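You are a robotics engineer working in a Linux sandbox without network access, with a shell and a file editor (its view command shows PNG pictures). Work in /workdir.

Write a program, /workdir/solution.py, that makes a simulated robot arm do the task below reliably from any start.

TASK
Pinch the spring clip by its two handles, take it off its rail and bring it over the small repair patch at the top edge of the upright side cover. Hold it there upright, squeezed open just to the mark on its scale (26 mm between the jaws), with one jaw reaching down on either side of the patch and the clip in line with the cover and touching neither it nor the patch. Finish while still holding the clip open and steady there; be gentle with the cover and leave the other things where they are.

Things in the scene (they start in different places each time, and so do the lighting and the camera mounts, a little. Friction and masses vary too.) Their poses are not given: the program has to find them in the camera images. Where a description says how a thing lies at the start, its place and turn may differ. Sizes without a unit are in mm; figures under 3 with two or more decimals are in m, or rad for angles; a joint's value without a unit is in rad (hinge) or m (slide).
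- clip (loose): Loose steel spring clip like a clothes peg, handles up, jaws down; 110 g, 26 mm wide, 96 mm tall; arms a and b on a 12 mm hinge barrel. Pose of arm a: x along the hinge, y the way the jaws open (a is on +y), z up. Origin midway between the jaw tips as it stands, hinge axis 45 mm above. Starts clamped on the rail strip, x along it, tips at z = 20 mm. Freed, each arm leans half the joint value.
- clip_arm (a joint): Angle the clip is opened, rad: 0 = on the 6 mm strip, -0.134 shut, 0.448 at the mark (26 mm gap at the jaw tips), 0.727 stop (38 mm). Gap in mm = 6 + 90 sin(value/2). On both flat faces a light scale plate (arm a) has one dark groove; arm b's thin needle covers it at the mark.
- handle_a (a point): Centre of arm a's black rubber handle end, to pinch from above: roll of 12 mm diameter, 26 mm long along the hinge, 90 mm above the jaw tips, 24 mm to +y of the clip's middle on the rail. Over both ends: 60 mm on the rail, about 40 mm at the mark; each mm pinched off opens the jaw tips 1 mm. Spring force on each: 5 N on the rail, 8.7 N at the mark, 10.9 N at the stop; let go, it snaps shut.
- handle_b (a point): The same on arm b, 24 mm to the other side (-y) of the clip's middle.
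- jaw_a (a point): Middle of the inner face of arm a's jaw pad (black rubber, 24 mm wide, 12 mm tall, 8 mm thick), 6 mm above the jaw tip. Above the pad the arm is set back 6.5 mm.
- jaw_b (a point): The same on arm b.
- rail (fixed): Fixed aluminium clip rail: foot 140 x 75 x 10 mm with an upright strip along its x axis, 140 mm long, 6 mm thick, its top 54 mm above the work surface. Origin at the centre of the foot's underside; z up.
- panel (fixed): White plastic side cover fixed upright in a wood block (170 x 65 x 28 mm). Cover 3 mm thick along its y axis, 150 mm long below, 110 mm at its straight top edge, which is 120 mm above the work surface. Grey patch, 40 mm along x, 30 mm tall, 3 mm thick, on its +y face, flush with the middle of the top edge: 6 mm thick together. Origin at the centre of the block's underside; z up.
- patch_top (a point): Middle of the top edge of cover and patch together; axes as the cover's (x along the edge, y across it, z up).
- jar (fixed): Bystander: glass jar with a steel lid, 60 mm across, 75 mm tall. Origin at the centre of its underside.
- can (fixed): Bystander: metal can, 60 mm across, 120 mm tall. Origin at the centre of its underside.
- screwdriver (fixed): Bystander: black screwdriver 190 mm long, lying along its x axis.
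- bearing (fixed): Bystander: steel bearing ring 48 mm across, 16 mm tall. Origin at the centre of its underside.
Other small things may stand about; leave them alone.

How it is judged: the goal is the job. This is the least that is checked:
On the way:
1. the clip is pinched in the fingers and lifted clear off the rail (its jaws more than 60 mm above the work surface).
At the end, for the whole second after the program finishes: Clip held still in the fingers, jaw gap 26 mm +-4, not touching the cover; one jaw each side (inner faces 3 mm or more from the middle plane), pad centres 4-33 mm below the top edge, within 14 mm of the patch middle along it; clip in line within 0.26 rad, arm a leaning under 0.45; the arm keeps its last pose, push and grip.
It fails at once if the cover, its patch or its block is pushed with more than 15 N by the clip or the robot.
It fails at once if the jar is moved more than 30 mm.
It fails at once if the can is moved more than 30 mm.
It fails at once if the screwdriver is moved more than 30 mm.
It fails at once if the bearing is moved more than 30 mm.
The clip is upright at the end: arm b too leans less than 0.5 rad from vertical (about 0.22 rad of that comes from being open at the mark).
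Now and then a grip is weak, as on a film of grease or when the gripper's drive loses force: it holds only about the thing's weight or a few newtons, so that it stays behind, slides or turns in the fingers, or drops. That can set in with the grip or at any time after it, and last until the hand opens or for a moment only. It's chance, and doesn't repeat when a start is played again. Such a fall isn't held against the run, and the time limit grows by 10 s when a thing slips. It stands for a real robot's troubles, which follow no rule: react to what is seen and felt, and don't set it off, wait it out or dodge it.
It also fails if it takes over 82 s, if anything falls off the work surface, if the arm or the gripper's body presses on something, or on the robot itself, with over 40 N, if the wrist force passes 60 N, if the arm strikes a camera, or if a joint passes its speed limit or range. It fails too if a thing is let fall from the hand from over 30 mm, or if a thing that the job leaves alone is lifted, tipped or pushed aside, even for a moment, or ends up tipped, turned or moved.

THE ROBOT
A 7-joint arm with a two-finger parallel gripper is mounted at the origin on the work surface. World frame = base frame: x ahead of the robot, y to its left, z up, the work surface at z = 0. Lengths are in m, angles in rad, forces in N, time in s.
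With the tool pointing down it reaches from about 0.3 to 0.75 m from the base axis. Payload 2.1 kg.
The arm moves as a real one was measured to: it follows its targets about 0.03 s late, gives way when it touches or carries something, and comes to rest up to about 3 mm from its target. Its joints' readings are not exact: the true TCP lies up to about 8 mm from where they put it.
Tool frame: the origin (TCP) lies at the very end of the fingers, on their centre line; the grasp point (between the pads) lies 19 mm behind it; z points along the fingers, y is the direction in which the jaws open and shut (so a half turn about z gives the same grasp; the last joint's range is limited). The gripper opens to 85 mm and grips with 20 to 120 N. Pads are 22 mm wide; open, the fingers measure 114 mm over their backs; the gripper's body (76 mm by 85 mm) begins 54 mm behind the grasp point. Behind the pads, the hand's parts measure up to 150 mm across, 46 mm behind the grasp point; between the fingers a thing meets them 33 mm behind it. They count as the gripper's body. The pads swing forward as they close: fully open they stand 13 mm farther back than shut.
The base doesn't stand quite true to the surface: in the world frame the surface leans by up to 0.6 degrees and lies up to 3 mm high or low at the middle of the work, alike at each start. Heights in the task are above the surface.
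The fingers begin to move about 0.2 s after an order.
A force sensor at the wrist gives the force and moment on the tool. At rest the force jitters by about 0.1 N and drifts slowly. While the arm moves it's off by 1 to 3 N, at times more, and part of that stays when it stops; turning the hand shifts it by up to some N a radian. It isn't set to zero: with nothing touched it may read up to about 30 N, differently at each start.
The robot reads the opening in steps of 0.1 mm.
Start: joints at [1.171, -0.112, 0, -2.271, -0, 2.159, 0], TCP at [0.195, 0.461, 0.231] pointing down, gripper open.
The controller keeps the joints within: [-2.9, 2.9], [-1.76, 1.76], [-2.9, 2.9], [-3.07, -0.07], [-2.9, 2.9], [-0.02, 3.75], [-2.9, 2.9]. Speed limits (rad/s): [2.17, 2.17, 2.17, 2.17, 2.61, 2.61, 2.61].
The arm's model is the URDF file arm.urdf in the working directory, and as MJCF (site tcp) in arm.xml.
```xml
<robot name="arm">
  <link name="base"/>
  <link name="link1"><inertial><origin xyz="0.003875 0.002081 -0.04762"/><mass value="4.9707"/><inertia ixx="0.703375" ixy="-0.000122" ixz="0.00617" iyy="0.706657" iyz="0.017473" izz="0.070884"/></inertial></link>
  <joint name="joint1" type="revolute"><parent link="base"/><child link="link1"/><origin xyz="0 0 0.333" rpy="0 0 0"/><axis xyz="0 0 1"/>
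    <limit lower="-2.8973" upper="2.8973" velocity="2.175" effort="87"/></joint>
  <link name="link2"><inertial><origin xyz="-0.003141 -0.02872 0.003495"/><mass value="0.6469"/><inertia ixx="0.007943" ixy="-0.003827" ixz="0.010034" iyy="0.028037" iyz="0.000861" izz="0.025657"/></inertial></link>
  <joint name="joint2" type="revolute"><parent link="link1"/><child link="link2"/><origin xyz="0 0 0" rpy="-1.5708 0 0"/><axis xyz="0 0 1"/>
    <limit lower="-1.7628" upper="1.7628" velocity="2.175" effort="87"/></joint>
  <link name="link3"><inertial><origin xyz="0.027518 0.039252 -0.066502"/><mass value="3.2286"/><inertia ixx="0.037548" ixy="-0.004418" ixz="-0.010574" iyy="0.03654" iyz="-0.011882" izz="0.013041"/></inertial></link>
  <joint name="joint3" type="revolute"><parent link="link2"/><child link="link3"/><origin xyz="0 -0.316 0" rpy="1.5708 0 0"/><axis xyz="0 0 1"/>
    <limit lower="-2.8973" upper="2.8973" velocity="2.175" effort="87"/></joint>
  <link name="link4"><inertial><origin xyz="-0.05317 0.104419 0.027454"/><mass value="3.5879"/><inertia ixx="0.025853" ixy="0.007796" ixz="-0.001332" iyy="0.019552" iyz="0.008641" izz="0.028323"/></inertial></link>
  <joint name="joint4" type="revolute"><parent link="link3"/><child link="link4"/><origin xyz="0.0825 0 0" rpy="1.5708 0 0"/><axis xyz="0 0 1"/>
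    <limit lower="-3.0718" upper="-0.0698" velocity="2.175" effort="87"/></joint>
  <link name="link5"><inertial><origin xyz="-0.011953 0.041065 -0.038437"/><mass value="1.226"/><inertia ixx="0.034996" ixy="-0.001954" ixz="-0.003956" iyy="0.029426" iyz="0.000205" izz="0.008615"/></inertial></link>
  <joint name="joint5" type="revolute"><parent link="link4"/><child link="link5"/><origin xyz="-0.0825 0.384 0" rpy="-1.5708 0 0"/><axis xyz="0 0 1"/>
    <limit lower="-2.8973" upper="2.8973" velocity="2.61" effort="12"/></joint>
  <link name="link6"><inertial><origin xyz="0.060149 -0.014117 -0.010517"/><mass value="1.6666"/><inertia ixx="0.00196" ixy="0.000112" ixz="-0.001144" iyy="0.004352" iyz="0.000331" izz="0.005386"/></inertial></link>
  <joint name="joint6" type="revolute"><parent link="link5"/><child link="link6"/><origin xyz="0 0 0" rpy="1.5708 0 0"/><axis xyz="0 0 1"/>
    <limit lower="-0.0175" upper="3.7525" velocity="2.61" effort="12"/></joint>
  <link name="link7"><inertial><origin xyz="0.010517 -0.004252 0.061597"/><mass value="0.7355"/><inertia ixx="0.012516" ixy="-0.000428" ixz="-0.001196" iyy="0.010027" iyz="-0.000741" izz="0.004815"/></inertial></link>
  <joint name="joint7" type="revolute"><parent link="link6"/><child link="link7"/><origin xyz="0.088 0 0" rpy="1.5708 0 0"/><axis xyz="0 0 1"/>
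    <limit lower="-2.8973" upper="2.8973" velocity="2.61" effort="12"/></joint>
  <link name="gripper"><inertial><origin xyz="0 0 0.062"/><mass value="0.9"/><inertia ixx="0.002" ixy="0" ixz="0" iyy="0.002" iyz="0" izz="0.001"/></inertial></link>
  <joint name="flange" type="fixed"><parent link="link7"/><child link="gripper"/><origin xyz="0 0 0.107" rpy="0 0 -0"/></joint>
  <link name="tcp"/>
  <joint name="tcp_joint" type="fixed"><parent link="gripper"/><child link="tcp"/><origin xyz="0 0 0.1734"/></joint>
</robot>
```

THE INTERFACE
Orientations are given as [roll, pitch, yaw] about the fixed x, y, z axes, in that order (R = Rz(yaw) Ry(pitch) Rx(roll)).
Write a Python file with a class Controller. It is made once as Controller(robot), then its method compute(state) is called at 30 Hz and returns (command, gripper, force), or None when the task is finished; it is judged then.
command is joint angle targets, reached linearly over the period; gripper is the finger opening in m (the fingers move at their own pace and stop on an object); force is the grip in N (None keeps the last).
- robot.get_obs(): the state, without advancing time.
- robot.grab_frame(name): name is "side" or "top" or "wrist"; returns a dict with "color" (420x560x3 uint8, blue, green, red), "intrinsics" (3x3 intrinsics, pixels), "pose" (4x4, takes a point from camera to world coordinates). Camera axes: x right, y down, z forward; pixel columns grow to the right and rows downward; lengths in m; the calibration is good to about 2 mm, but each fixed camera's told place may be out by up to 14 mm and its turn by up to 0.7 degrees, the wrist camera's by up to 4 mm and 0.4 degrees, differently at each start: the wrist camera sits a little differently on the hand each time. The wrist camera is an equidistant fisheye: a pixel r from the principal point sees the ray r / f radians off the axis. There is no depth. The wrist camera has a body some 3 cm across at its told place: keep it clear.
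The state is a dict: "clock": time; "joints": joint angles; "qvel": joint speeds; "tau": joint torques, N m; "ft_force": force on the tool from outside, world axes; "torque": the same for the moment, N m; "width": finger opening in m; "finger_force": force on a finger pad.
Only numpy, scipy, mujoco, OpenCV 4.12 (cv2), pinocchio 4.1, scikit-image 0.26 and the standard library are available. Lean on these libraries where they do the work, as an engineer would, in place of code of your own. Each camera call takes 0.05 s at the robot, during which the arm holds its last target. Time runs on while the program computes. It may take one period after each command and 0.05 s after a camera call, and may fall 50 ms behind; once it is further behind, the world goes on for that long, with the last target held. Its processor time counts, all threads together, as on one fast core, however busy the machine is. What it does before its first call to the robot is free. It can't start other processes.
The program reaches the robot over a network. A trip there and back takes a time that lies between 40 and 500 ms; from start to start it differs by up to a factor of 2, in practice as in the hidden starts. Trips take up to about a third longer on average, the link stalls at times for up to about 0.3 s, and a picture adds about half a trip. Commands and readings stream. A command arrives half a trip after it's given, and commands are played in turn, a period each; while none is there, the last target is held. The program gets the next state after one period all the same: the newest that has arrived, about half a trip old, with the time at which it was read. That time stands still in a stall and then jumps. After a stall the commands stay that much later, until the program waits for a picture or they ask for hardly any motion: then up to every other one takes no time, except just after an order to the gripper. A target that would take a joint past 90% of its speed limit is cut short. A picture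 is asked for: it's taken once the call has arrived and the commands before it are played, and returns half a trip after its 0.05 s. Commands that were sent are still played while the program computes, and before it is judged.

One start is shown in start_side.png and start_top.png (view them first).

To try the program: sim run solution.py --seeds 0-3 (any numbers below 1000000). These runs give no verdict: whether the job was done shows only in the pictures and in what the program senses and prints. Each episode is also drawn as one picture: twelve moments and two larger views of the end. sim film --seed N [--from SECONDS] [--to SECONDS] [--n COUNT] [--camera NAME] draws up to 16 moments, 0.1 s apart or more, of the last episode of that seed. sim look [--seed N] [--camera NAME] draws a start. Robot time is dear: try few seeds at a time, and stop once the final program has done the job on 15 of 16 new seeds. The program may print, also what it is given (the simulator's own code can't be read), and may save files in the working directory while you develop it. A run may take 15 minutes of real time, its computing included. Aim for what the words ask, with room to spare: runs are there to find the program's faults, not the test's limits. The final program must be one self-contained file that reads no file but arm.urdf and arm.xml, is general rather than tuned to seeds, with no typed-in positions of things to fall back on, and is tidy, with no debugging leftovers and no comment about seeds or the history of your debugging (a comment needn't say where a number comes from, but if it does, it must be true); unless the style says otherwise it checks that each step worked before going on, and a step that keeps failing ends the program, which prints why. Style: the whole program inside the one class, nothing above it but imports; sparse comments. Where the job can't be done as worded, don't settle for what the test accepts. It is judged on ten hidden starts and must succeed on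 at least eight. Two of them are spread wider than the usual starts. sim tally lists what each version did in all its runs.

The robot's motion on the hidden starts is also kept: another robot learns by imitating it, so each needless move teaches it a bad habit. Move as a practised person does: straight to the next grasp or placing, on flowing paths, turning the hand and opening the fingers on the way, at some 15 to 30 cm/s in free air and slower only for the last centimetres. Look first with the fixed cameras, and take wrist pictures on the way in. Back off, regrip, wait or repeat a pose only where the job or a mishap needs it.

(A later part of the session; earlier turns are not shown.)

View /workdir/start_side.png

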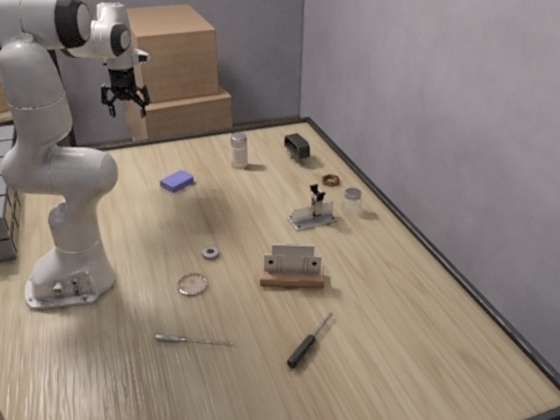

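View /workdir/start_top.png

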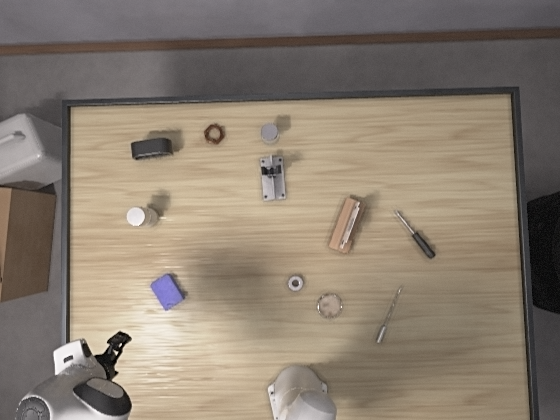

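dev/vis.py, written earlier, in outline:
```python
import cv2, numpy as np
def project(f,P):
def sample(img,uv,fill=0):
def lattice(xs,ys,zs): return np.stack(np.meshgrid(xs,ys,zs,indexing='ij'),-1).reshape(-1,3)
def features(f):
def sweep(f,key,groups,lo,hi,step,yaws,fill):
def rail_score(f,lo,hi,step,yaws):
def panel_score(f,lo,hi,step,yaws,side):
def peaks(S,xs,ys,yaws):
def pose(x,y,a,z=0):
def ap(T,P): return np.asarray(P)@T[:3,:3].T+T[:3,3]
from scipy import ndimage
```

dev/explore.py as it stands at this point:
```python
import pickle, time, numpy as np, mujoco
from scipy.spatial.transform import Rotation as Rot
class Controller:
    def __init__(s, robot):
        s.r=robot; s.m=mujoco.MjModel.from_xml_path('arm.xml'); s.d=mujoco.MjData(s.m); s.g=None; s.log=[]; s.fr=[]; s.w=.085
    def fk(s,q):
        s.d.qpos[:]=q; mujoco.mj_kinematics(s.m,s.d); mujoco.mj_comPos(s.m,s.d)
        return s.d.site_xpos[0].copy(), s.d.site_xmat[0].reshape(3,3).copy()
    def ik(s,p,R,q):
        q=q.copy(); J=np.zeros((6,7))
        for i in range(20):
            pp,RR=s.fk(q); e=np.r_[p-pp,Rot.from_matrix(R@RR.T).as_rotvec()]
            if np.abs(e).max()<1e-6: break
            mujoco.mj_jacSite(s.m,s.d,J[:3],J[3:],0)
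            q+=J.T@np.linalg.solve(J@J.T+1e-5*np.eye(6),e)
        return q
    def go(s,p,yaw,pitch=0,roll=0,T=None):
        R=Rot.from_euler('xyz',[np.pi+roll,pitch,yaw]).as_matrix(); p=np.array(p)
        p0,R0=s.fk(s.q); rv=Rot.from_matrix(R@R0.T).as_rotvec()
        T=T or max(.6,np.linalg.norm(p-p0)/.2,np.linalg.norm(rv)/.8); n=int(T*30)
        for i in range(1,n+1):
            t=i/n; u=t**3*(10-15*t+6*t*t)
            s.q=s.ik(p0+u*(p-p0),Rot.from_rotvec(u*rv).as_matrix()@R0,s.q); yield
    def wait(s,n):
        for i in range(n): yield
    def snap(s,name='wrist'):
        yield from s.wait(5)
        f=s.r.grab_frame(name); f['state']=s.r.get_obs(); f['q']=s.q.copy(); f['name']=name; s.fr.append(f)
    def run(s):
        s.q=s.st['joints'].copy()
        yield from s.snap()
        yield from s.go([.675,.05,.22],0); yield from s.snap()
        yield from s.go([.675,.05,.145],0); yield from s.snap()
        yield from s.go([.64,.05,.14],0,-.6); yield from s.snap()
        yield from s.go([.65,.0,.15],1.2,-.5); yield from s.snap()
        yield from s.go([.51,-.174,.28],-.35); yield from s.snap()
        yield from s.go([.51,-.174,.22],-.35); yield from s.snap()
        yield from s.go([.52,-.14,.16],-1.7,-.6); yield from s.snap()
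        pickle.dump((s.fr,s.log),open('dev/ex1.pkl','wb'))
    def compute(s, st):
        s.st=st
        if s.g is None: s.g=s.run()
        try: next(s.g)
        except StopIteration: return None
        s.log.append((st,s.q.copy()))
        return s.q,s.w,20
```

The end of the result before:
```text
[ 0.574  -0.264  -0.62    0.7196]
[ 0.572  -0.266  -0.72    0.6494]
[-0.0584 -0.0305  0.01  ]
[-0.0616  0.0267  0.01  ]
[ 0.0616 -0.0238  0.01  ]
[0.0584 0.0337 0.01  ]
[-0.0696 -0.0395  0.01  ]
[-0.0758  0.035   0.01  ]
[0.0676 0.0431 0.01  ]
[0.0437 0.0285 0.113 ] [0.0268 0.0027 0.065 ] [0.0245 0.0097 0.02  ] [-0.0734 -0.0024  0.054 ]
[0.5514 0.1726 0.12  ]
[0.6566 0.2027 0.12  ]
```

```bash
cd /workdir; python - <<'E'
s=open('dev/explore.py').read()
a=s.index("        yield from s.snap()\n        yield from s.go([.675"); b=s.index("        pickle.dump")
s=s[:a]+'''        c=[.6033,-.2888]; y=-.664
        yield from s.go([.55,-.1,.25],-.3,T=3)
        yield from s.go([*c,.19],y); yield from s.snap()
        yield from s.go([*c,.13],y); yield from s.snap()
        s.w=.075
        yield from s.go([*c,.091],y); yield from s.snap()
        s.w=.057; yield from s.wait(20); yield from s.snap()
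        s.w=.039; yield from s.wait(5); yield from s.go([*c,.10],y);  yield from s.snap()
        yield from s.go([*c,.24],y,T=1.2); yield from s.snap(); yield from s.snap('side')
        c=[.604,.1877]; y=.279
        yield from s.go([*c,.25],y); yield from s.snap()
        yield from s.go([*c,.21],y); yield from s.snap()
        yield from s.go([*c,.172],y,T=1.5); yield from s.snap()
'''+s[b:].replace('ex1','ex2')
open('dev/explore2.py','w').write(s)
E
sim run dev/explore2.py --seeds 0; python -c "
import pickle,cv2,numpy as np
np.set_printoptions(precision=2,suppress=True,linewidth=160)
fr,log=pickle.load(open('dev/ex2.pkl','rb'))
I=[f['color'] for f in fr if f['name']=='wrist']
cv2.imwrite('dev/z.png',np.vstack([np.hstack(I[i*3:i*3+3]) for i in range(3)]))
for s,q in log[130:330:3]+log[330::12]: print(round(s['clock'],2),round(s['width']*1e3,1),round(s['finger_force'],2),s['ft_force'],s['torque'])
"
```

View /workdir/dev/z.png

```text
seed 0: ran (22.3 s)
  peaks (forces smoothed over 0.04 s; joint_speed as a share of its limit): {'wrist_N': 7.88, 'joint_speed': 0.45}
seed 0 drawn, picture: /workdir/pics/film_4_0.png
1 run
4.87 85.0 0.0 [  8.48   1.65 -16.05] [ 0.01 -0.12 -0.04]
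4.99 85.0 0.0 [  8.72   1.52 -16.08] [ 0.01 -0.13 -0.03]
5.11 85.0 0.0 [  8.47   1.58 -16.03] [ 0.02 -0.13 -0.03]
5.17 85.0 0.0 [  8.47   1.62 -16.16] [ 0.01 -0.13 -0.04]
5.28 85.0 0.0 [  8.77   1.47 -15.73] [ 0.01 -0.15 -0.04]
5.38 85.0 0.0 [  8.35   2.15 -13.61] [ 0.02 -0.09 -0.06]
5.49 85.0 0.0 [  8.42   1.21 -13.88] [ 0.02 -0.14 -0.04]
6.26 85.0 0.0 [  8.74   1.87 -16.17] [ 0.02 -0.13 -0.04]
6.36 85.0 0.0 [  8.91   1.92 -16.19] [ 0.02 -0.14 -0.04]
6.47 85.0 0.0 [  8.7    1.86 -15.98] [ 0.02 -0.14 -0.04]
6.53 85.0 0.0 [  8.73   1.9  -16.21] [ 0.02 -0.14 -0.04]
6.67 85.0 0.0 [  8.8    1.74 -16.11] [ 0.02 -0.14 -0.05]
6.77 85.0 0.0 [  8.73   1.51 -15.25] [-0.   -0.15 -0.04]
6.86 81.5 0.0 [  8.79   1.78 -14.04] [ 0.04 -0.13 -0.04]
7.65 75.0 0.0 [  8.92   1.51 -15.93] [ 0.01 -0.14 -0.04]
7.73 75.0 0.0 [  8.98   1.73 -15.92] [ 0.01 -0.14 -0.04]
7.83 75.0 0.0 [  8.8    1.68 -15.87] [ 0.01 -0.14 -0.04]
7.92 75.0 0.0 [  8.89   1.95 -16.02] [ 0.01 -0.15 -0.05]
8.01 75.0 0.0 [  8.94   1.67 -15.89] [ 0.02 -0.15 -0.04]
8.17 75.0 0.0 [  8.89   1.72 -15.99] [ 0.01 -0.14 -0.04]
8.25 72.6 0.0 [  9.     1.57 -15.87] [ 0.01 -0.14 -0.05]
8.36 58.0 5.68 [  9.06   1.4  -17.  ] [ 0.11 -0.22 -0.05]
8.46 57.0 5.26 [  8.74   1.8  -17.09] [ 0.   -0.15 -0.04]
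9.29 57.0 5.26 [  9.01   1.62 -17.18] [ 0.   -0.16 -0.04]
9.37 57.0 5.26 [  9.02   1.55 -17.14] [-0.   -0.17 -0.04]
9.44 57.0 5.26 [  8.7    1.67 -16.72] [-0.   -0.16 -0.04]
9.54 57.0 5.26 [  8.84   1.69 -17.14] [-0.   -0.16 -0.04]
9.67 57.0 5.26 [  8.56   1.48 -17.07] [-0.01 -0.17 -0.05]
9.77 57.0 5.26 [  8.57   1.65 -16.89] [-0.01 -0.16 -0.04]
9.88 45.3 10.39 [ 8.07  0.42 -8.96] [-0.24  0.18 -0.01]
9.97 39.2 9.09 [  8.56   1.49 -13.04] [ 0.   -0.2  -0.04]
10.09 39.2 8.88 [  8.65   1.37 -14.34] [-0.03 -0.13 -0.04]
10.85 39.2 8.4 [  8.69   1.85 -17.04] [-0.   -0.15 -0.04]
10.93 39.2 8.4 [  8.84   1.72 -17.07] [-0.01 -0.15 -0.04]
11.03 39.2 8.4 [  8.61   1.99 -16.85] [-0.   -0.14 -0.04]
11.14 39.2 8.4 [  8.48   1.68 -16.9 ] [-0.01 -0.14 -0.04]
11.24 39.2 8.4 [  8.82   1.86 -17.24] [-0.01 -0.14 -0.05]
11.33 39.2 8.4 [  8.64   1.87 -17.15] [ 0.01 -0.15 -0.03]
11.38 39.2 8.4 [  8.63   1.55 -17.77] [ 0.   -0.15 -0.04]
11.47 39.2 8.4 [  8.5    1.56 -19.46] [-0.01 -0.13 -0.04]
11.64 39.2 8.4 [  8.83   1.07 -16.4 ] [-0.   -0.17 -0.03]
11.72 39.2 8.4 [  8.93   1.06 -16.73] [ 0.01 -0.2  -0.04]
11.82 39.2 8.4 [  7.64   1.15 -17.64] [-0.03 -0.14 -0.04]
11.93 39.2 8.4 [  9.73   0.77 -16.85] [-0.01 -0.18 -0.04]
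12.03 39.2 8.4 [  8.93   1.09 -16.72] [ 0.   -0.17 -0.04]
12.15 39.2 8.4 [  9.53   1.46 -16.3 ] [-0.02 -0.14 -0.04]
12.87 39.2 8.4 [  8.62   1.88 -16.89] [ 0.   -0.15 -0.04]
13.69 39.2 8.4 [  8.84   2.1  -16.7 ] [ 0.   -0.16 -0.04]
13.81 39.2 8.4 [  8.42   1.97 -16.89] [-0.   -0.14 -0.04]
13.9 39.2 8.4 [  8.6    1.86 -16.81] [-0.   -0.15 -0.04]
13.97 39.2 8.4 [  8.56   1.81 -16.88] [ 0.   -0.14 -0.04]
14.11 39.2 8.4 [  8.62   2.   -16.84] [ 0.01 -0.14 -0.04]
14.21 39.2 8.4 [  8.63   1.72 -16.73] [-0.02 -0.14 -0.03]
14.32 39.2 8.4 [  8.46   1.31 -16.66] [-0.09 -0.16 -0.05]
14.37 39.2 8.4 [  8.62   0.95 -17.06] [-0.12 -0.18 -0.04]
14.51 39.2 8.39 [  8.88   1.24 -16.14] [-0.12 -0.16 -0.05]
14.6 39.2 8.4 [  8.87   3.4  -16.9 ] [ 0.14 -0.17 -0.04]
14.71 39.2 8.39 [  8.57  -0.09 -16.96] [-0.29 -0.15 -0.06]
14.78 39.2 8.39 [  8.71   0.29 -16.28] [-0.26 -0.13 -0.07]
14.91 39.2 8.4 [  8.     1.1  -17.98] [-0.07 -0.2  -0.06]
15.0 39.2 8.4 [  8.6    1.8  -17.64] [-0.06 -0.21 -0.07]
15.11 39.2 8.4 [  8.57   3.27 -16.19] [-0.13 -0.19 -0.07]
15.21 39.2 8.4 [  8.67   2.64 -16.78] [-0.07 -0.21 -0.07]
15.29 39.2 8.4 [  9.14   4.64 -17.64] [-0.02 -0.24 -0.07]
15.37 39.2 8.4 [  9.84   3.32 -17.34] [ 0.01 -0.24 -0.06]
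15.5 39.2 8.4 [  9.77   4.25 -15.87] [ 0.02 -0.26 -0.09]
15.61 39.2 8.4 [ 10.37   5.19 -17.12] [ 0.1  -0.26 -0.08]
15.65 39.2 8.4 [  9.98   4.12 -17.68] [ 0.1  -0.22 -0.09]
16.01 39.2 8.4 [  8.26   7.32 -16.13] [ 0.2  -0.28 -0.08]
17.23 39.2 8.4 [  8.62   6.55 -17.09] [ 0.1  -0.28 -0.09]
17.58 39.2 8.41 [  8.55   7.   -16.08] [ 0.12 -0.29 -0.08]
18.75 39.2 8.4 [  8.85   6.68 -17.15] [ 0.1  -0.3  -0.08]
19.14 39.2 8.4 [  8.63   6.55 -16.94] [ 0.11 -0.31 -0.08]
19.51 39.2 8.4 [  8.81   6.51 -16.76] [ 0.11 -0.3  -0.09]
19.95 39.2 8.4 [  8.36   6.29 -16.87] [ 0.1  -0.29 -0.08]
```

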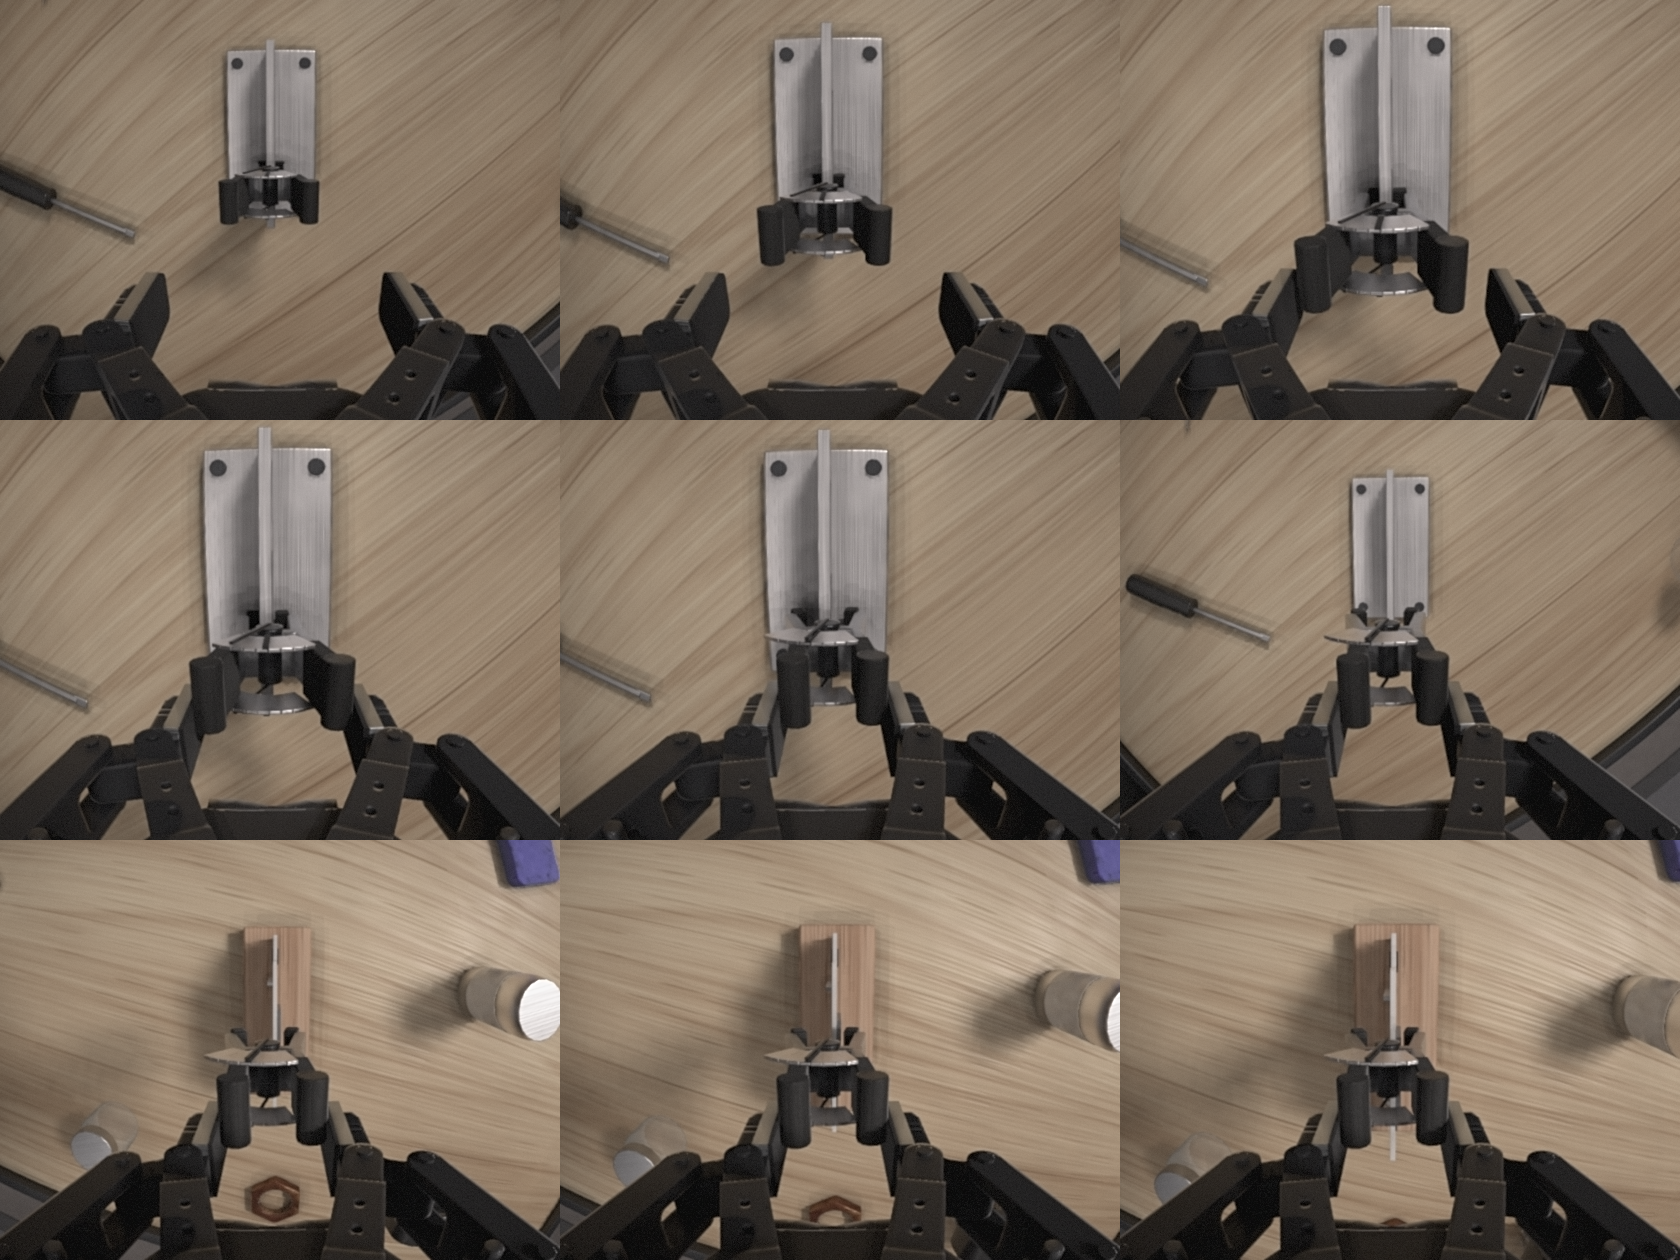

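```bash
cd /workdir; python -c "
import pickle,cv2,numpy as np
fr,log=pickle.load(open('dev/ex2.pkl','rb'))
I=[f['color'] for f in fr if f['name']=='wrist']
g=lambda a:(255*(a/255.)**.6).astype(np.uint8)
z=lambda i,y,x:g(cv2.resize(I[i][y:y+170,x:x+170],None,fx=5,fy=5,interpolation=cv2.INTER_CUBIC))
cv2.imwrite('dev/z.png',np.vstack([np.hstack([z(1,130,180),z(2,160,180)]),np.hstack([z(7,160,185),z(8,160,185)])]))
"; sim film --seed 0 --from 20 --to 22 --n 2 --camera side
```

View /workdir/dev/z.png

```text
picture: /workdir/pics/part_0_0.png
```

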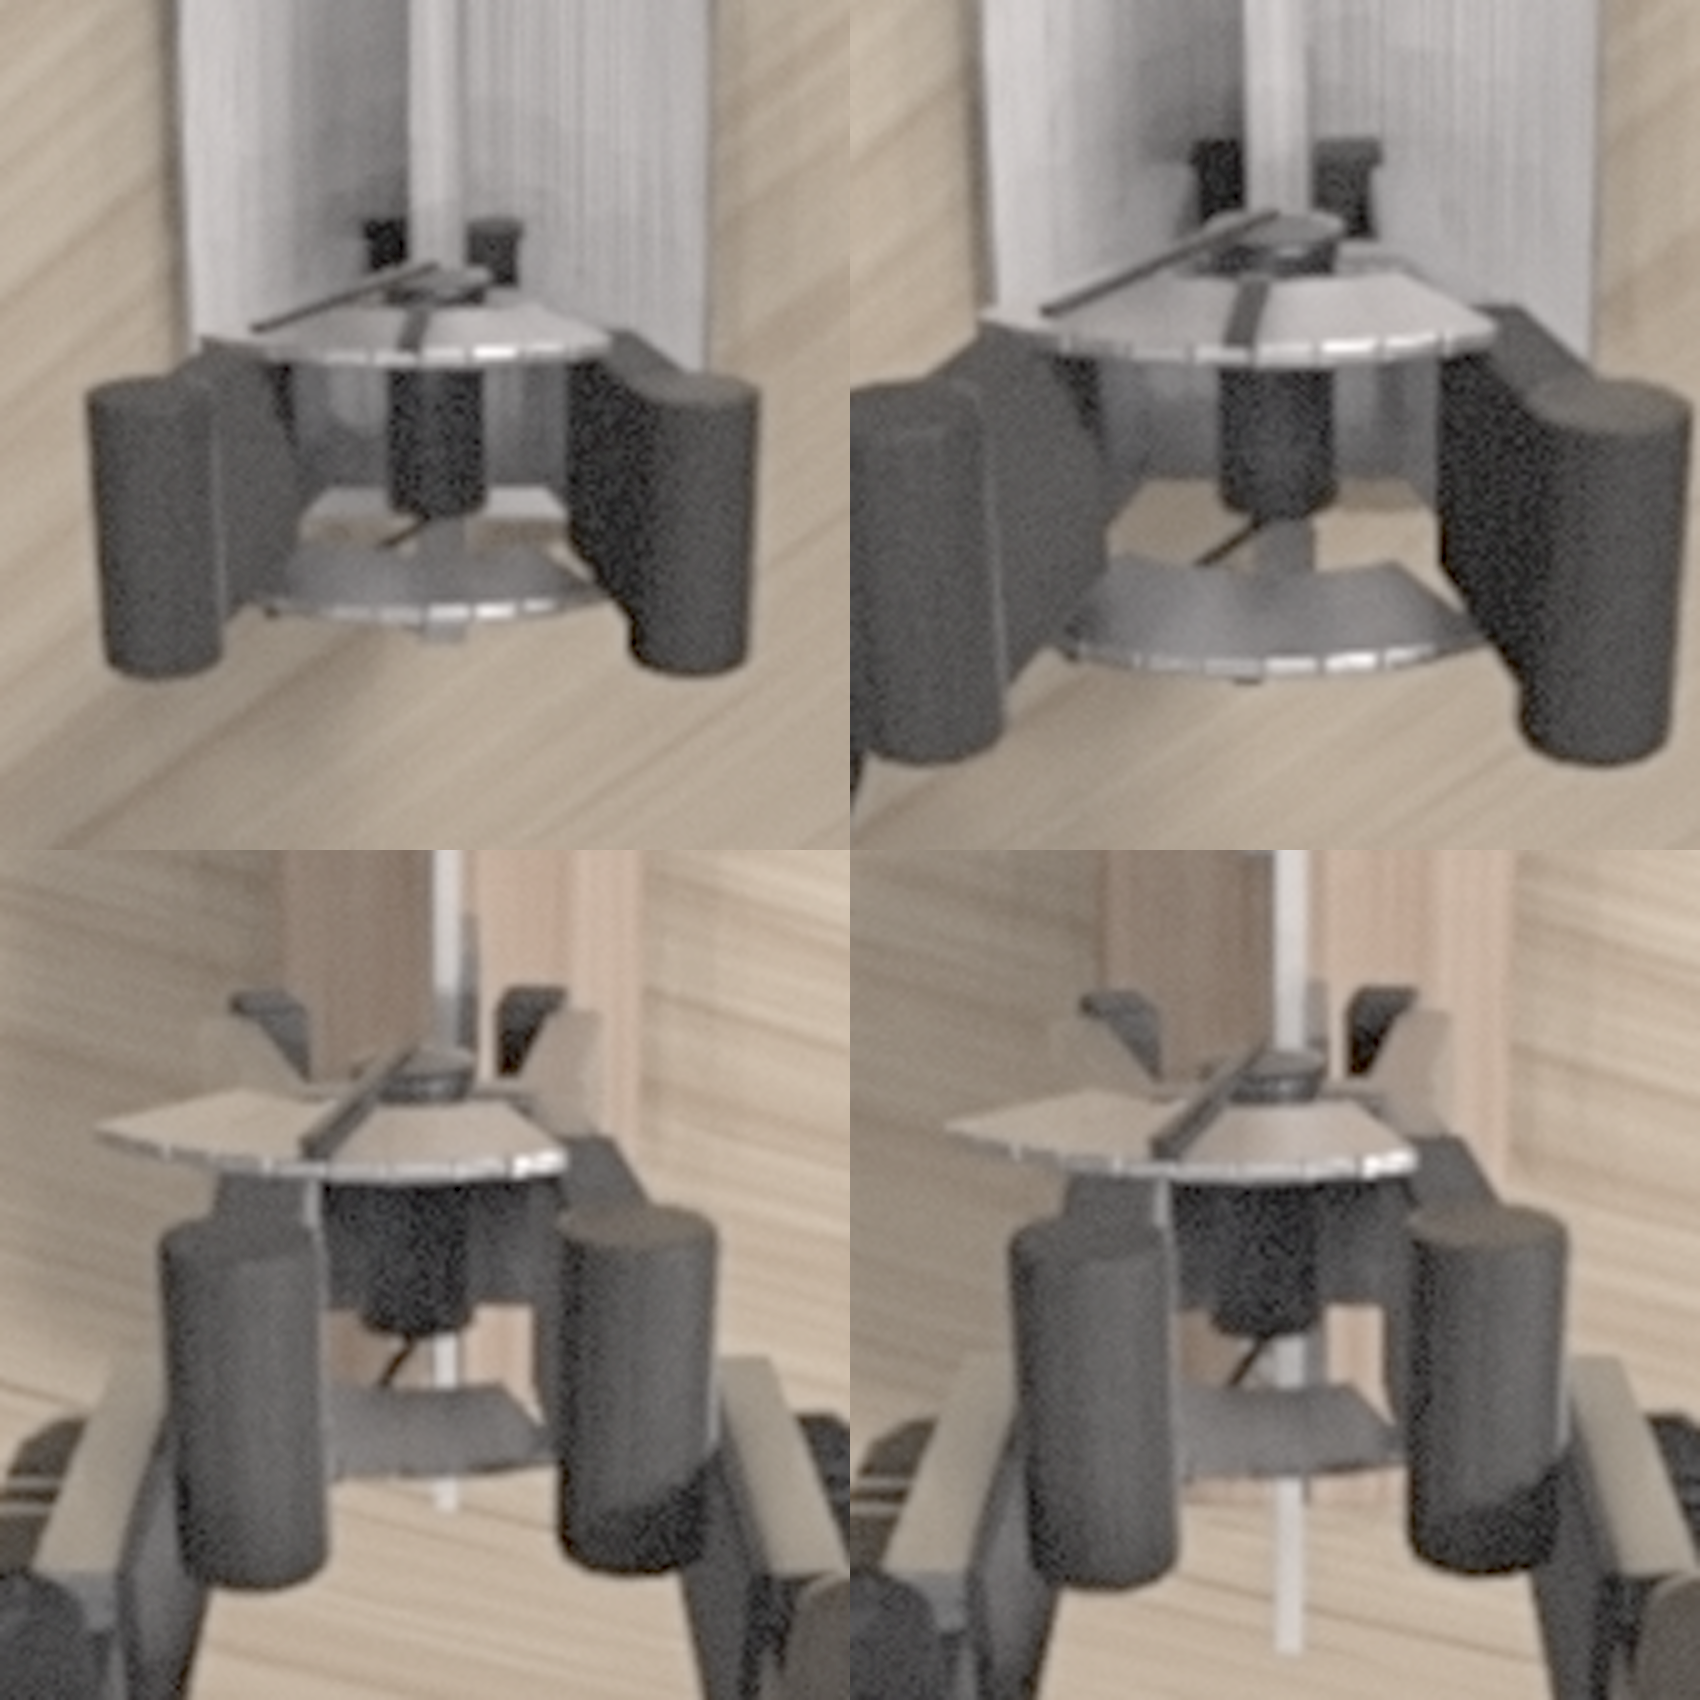

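```bash
cd /workdir; cat > dev/t3.py <<'E'
import sys; sys.path.insert(0,'dev')
from vis import *
import pickle
np.set_printoptions(precision=4,suppress=True,linewidth=160)
fr,log=pickle.load(open('dev/ex1.pkl','rb'))
fr2,log=pickle.load(open('dev/ex2.pkl','rb'))
out=[]
T=pose(.604,.1877,.279)
for f,(y,x) in ((fr[1],(0,330)),(fr[2],(0,330)),(fr[4],(150,280)),(fr2[7],(60,170))):
    f=dict(f,fish=True); I=cv2.resize(f['color'][y:y+230,x:x+230],None,fx=4,fy=4,interpolation=cv2.INTER_CUBIC)
    for P in ([[-.075,0,.028],[-.075,0,.09],[-.055,0,.09],[-.055,0,.12],[.055,0,.12],[.055,0,.09],[.075,0,.09],[.075,0,.028],[-.075,0,.028]],[[.085,.0325,.028],[.085,-.0325,.028],[-.085,-.0325,.028],[-.085,.0325,.028],[.085,.0325,.028]]):
        P=np.array(P); P=np.vstack([np.linspace(a,b,8) for a,b in zip(P,P[1:])])
        cv2.polylines(I,[((project(f,ap(T,P))-[x,y]+.5)*4).astype(np.int32)],0,(0,255,0))
    out.append(I)
cv2.imwrite('dev/z.png',np.vstack([np.hstack(out[:2]),np.hstack(out[2:])]))
I=np.vstack([fr2[0]['color'][255:365,80:470],fr[0]['color'][255:365,80:470],pickle.load(open(sorted(__import__('glob').glob('dev/starts/*'))[0],'rb'))['wrist']['color'][255:365,80:470]])
cv2.imwrite('dev/z2.png',cv2.resize((255*(I/255.)**.6).astype(np.uint8),None,fx=4,fy=4,interpolation=cv2.INTER_CUBIC))
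E
python dev/t3.py
```

View /workdir/dev/z.png

View /workdir/dev/z2.png

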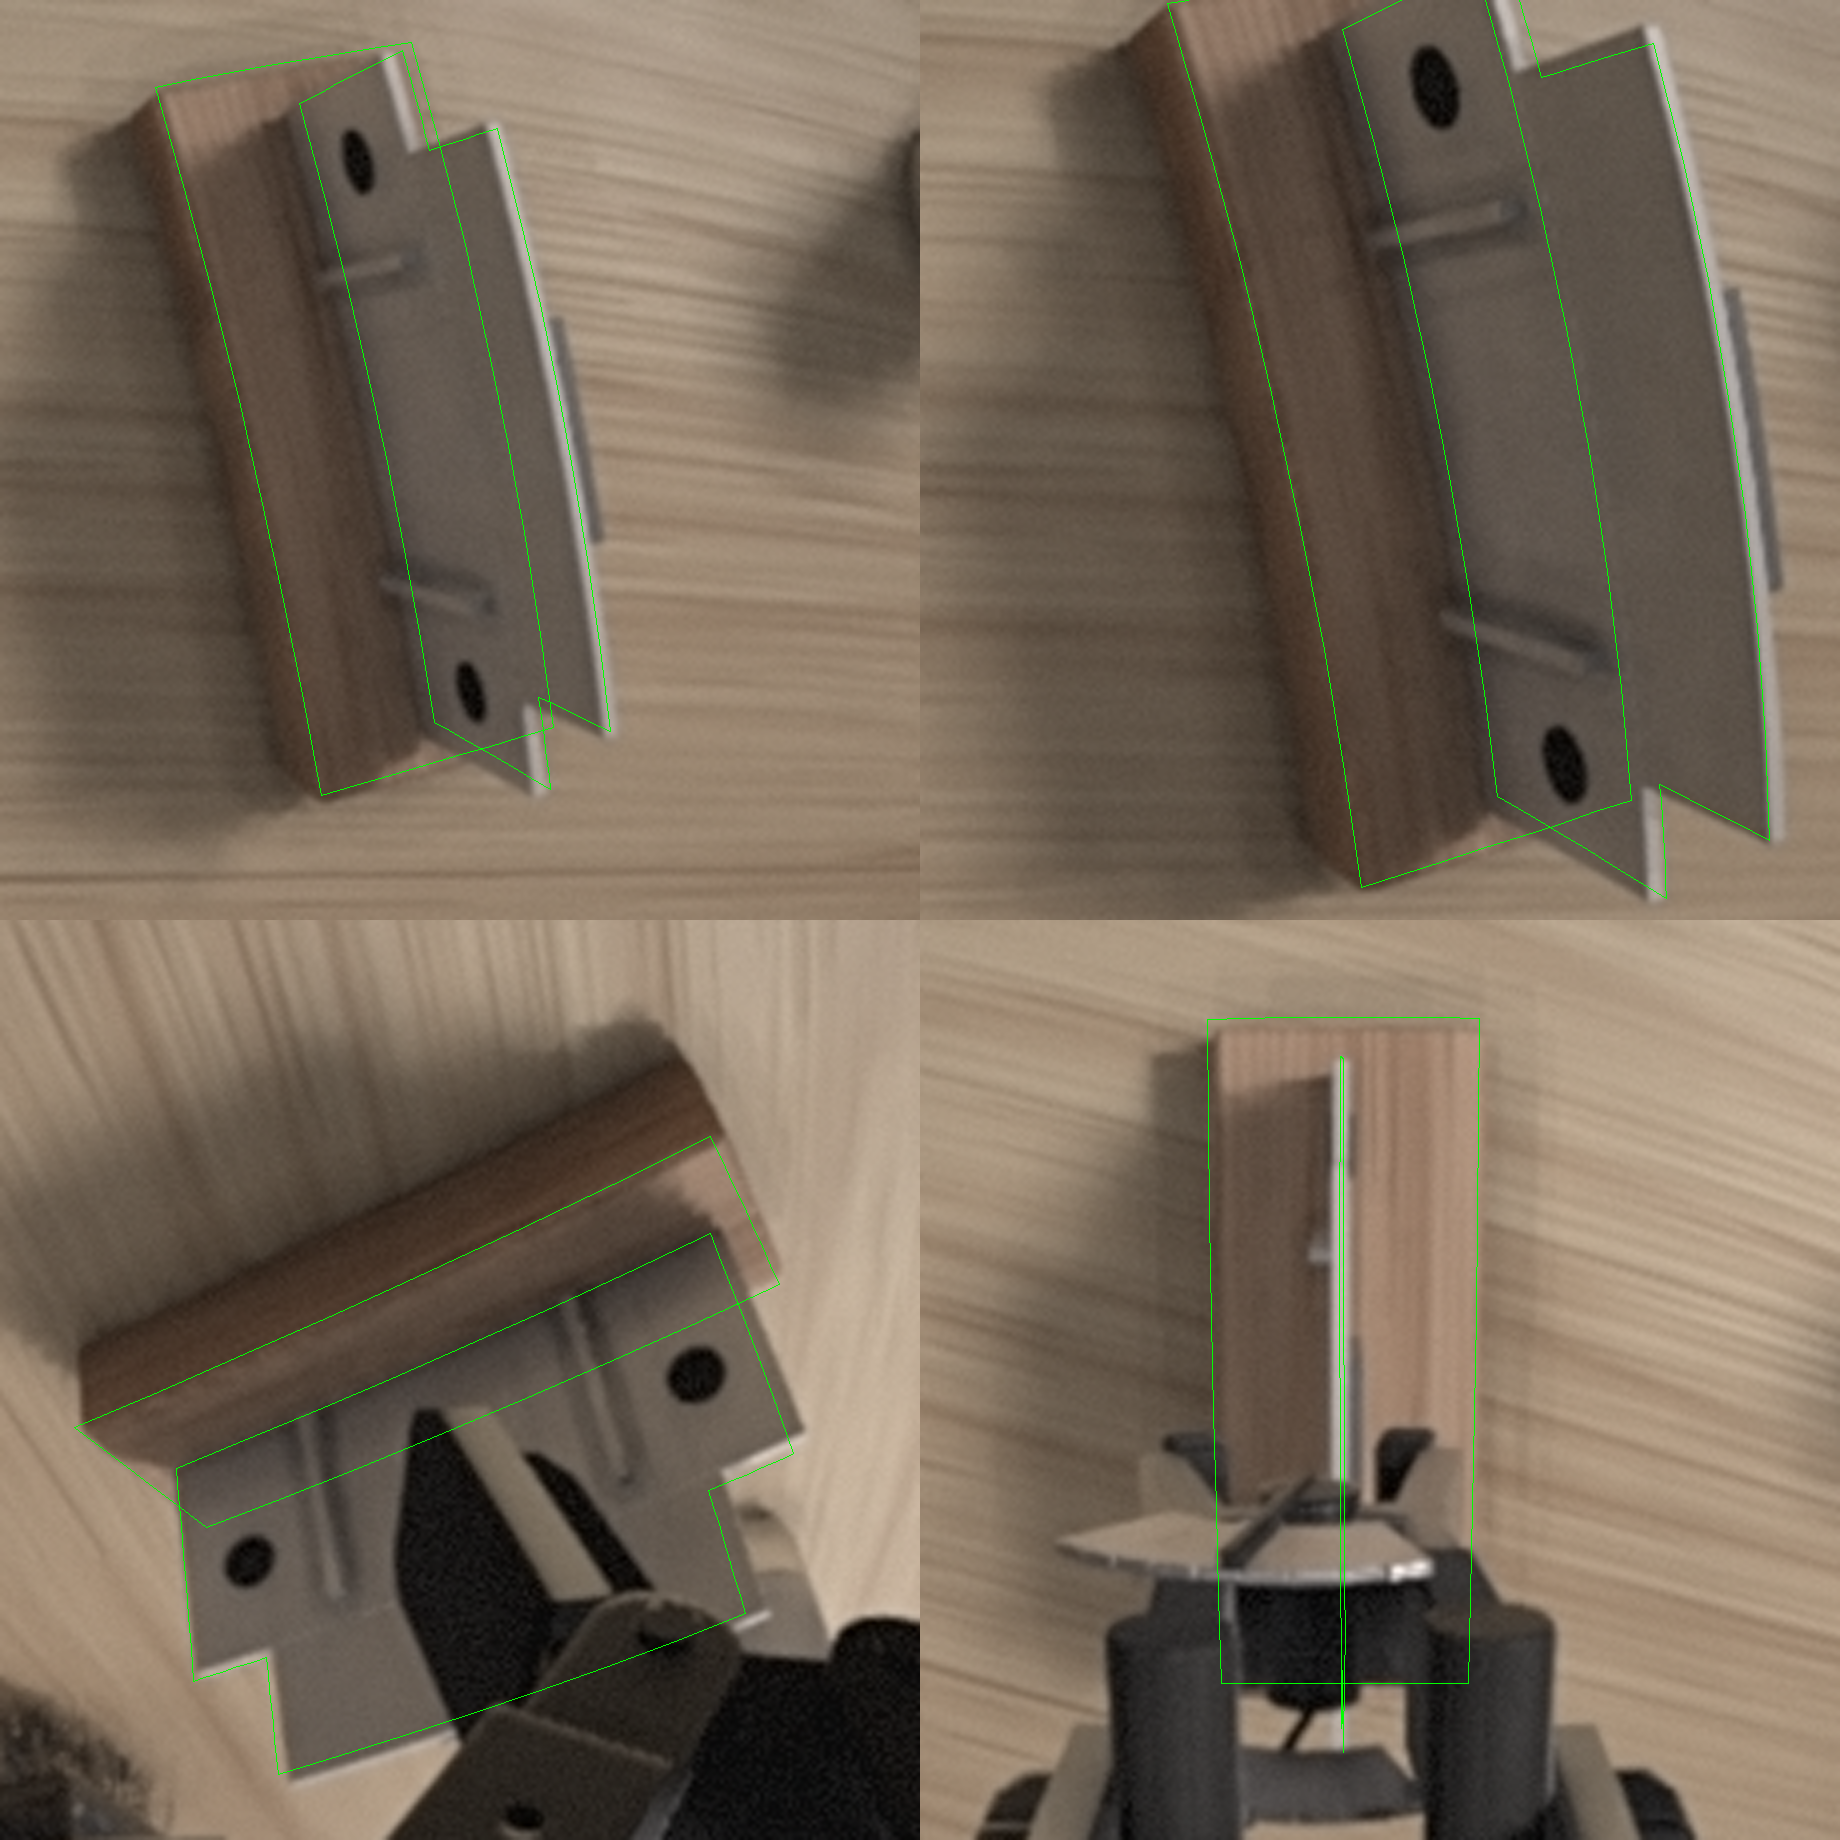

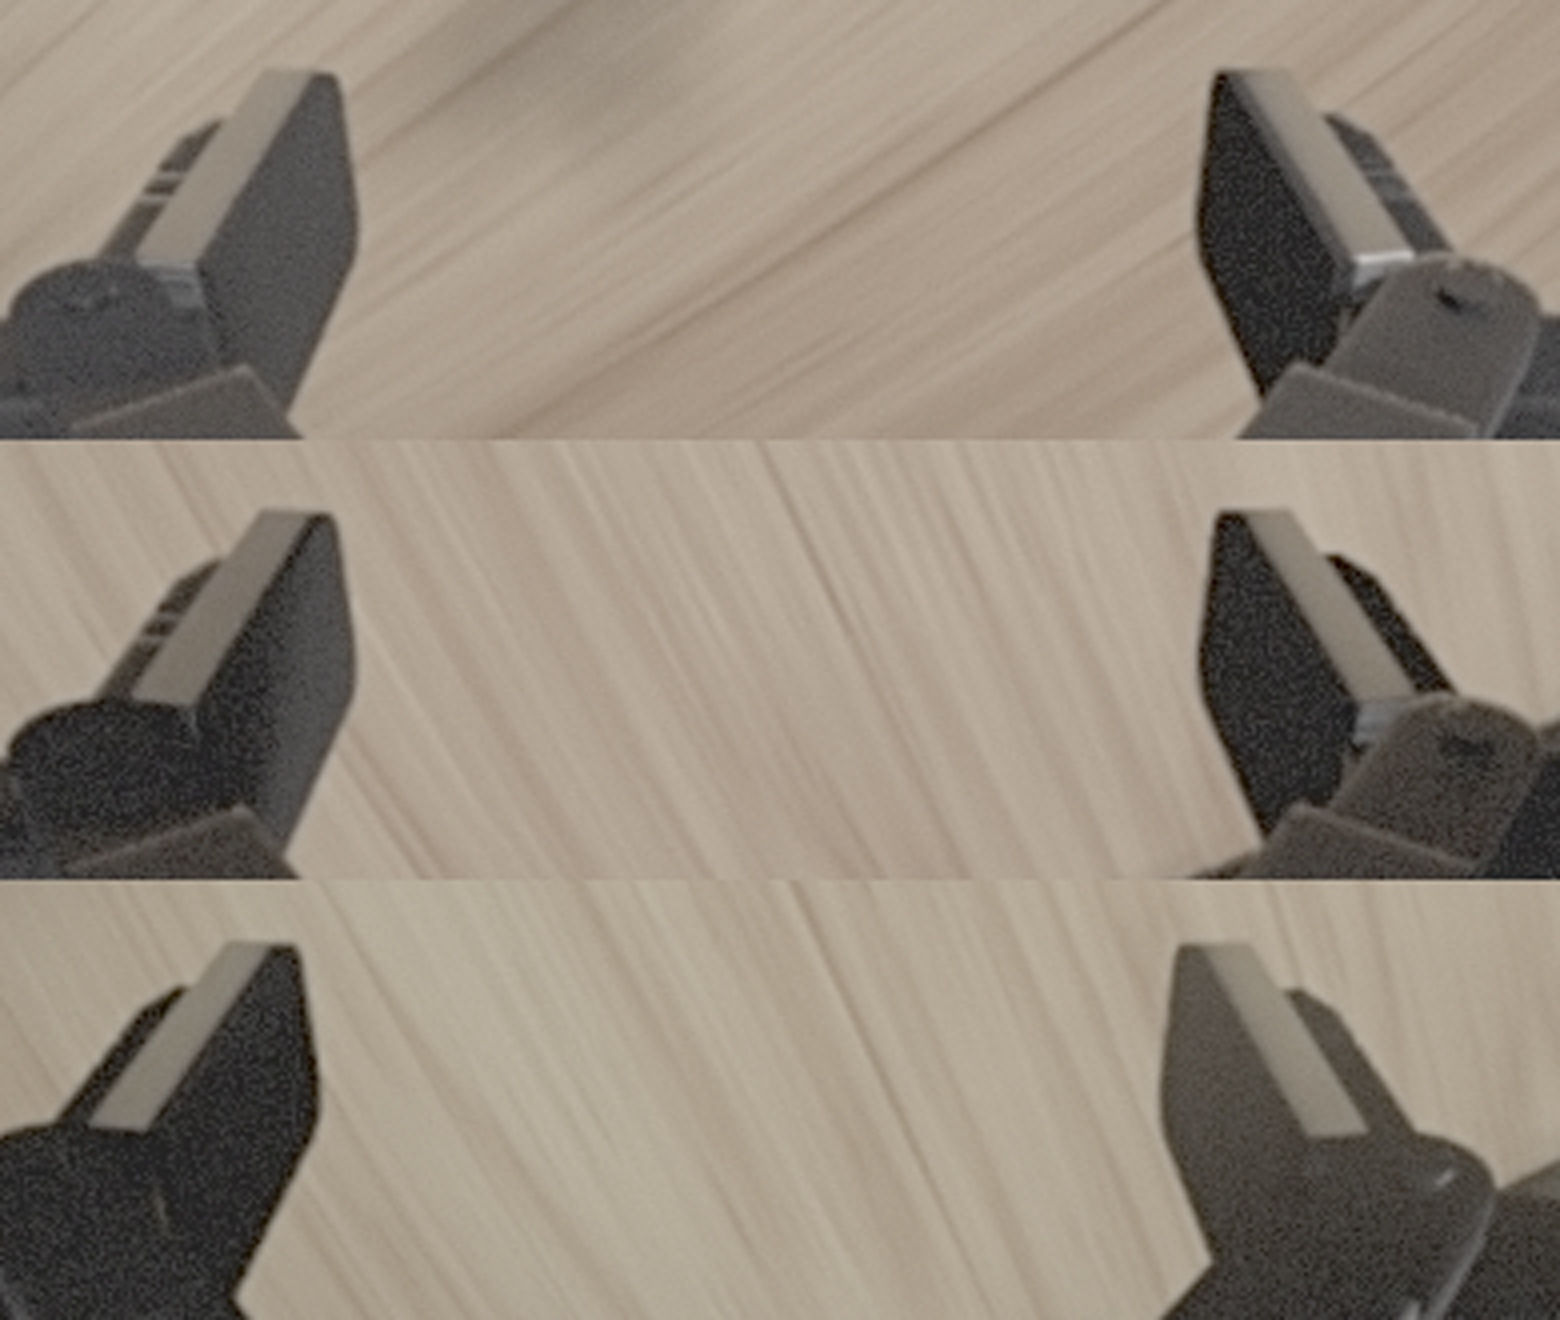

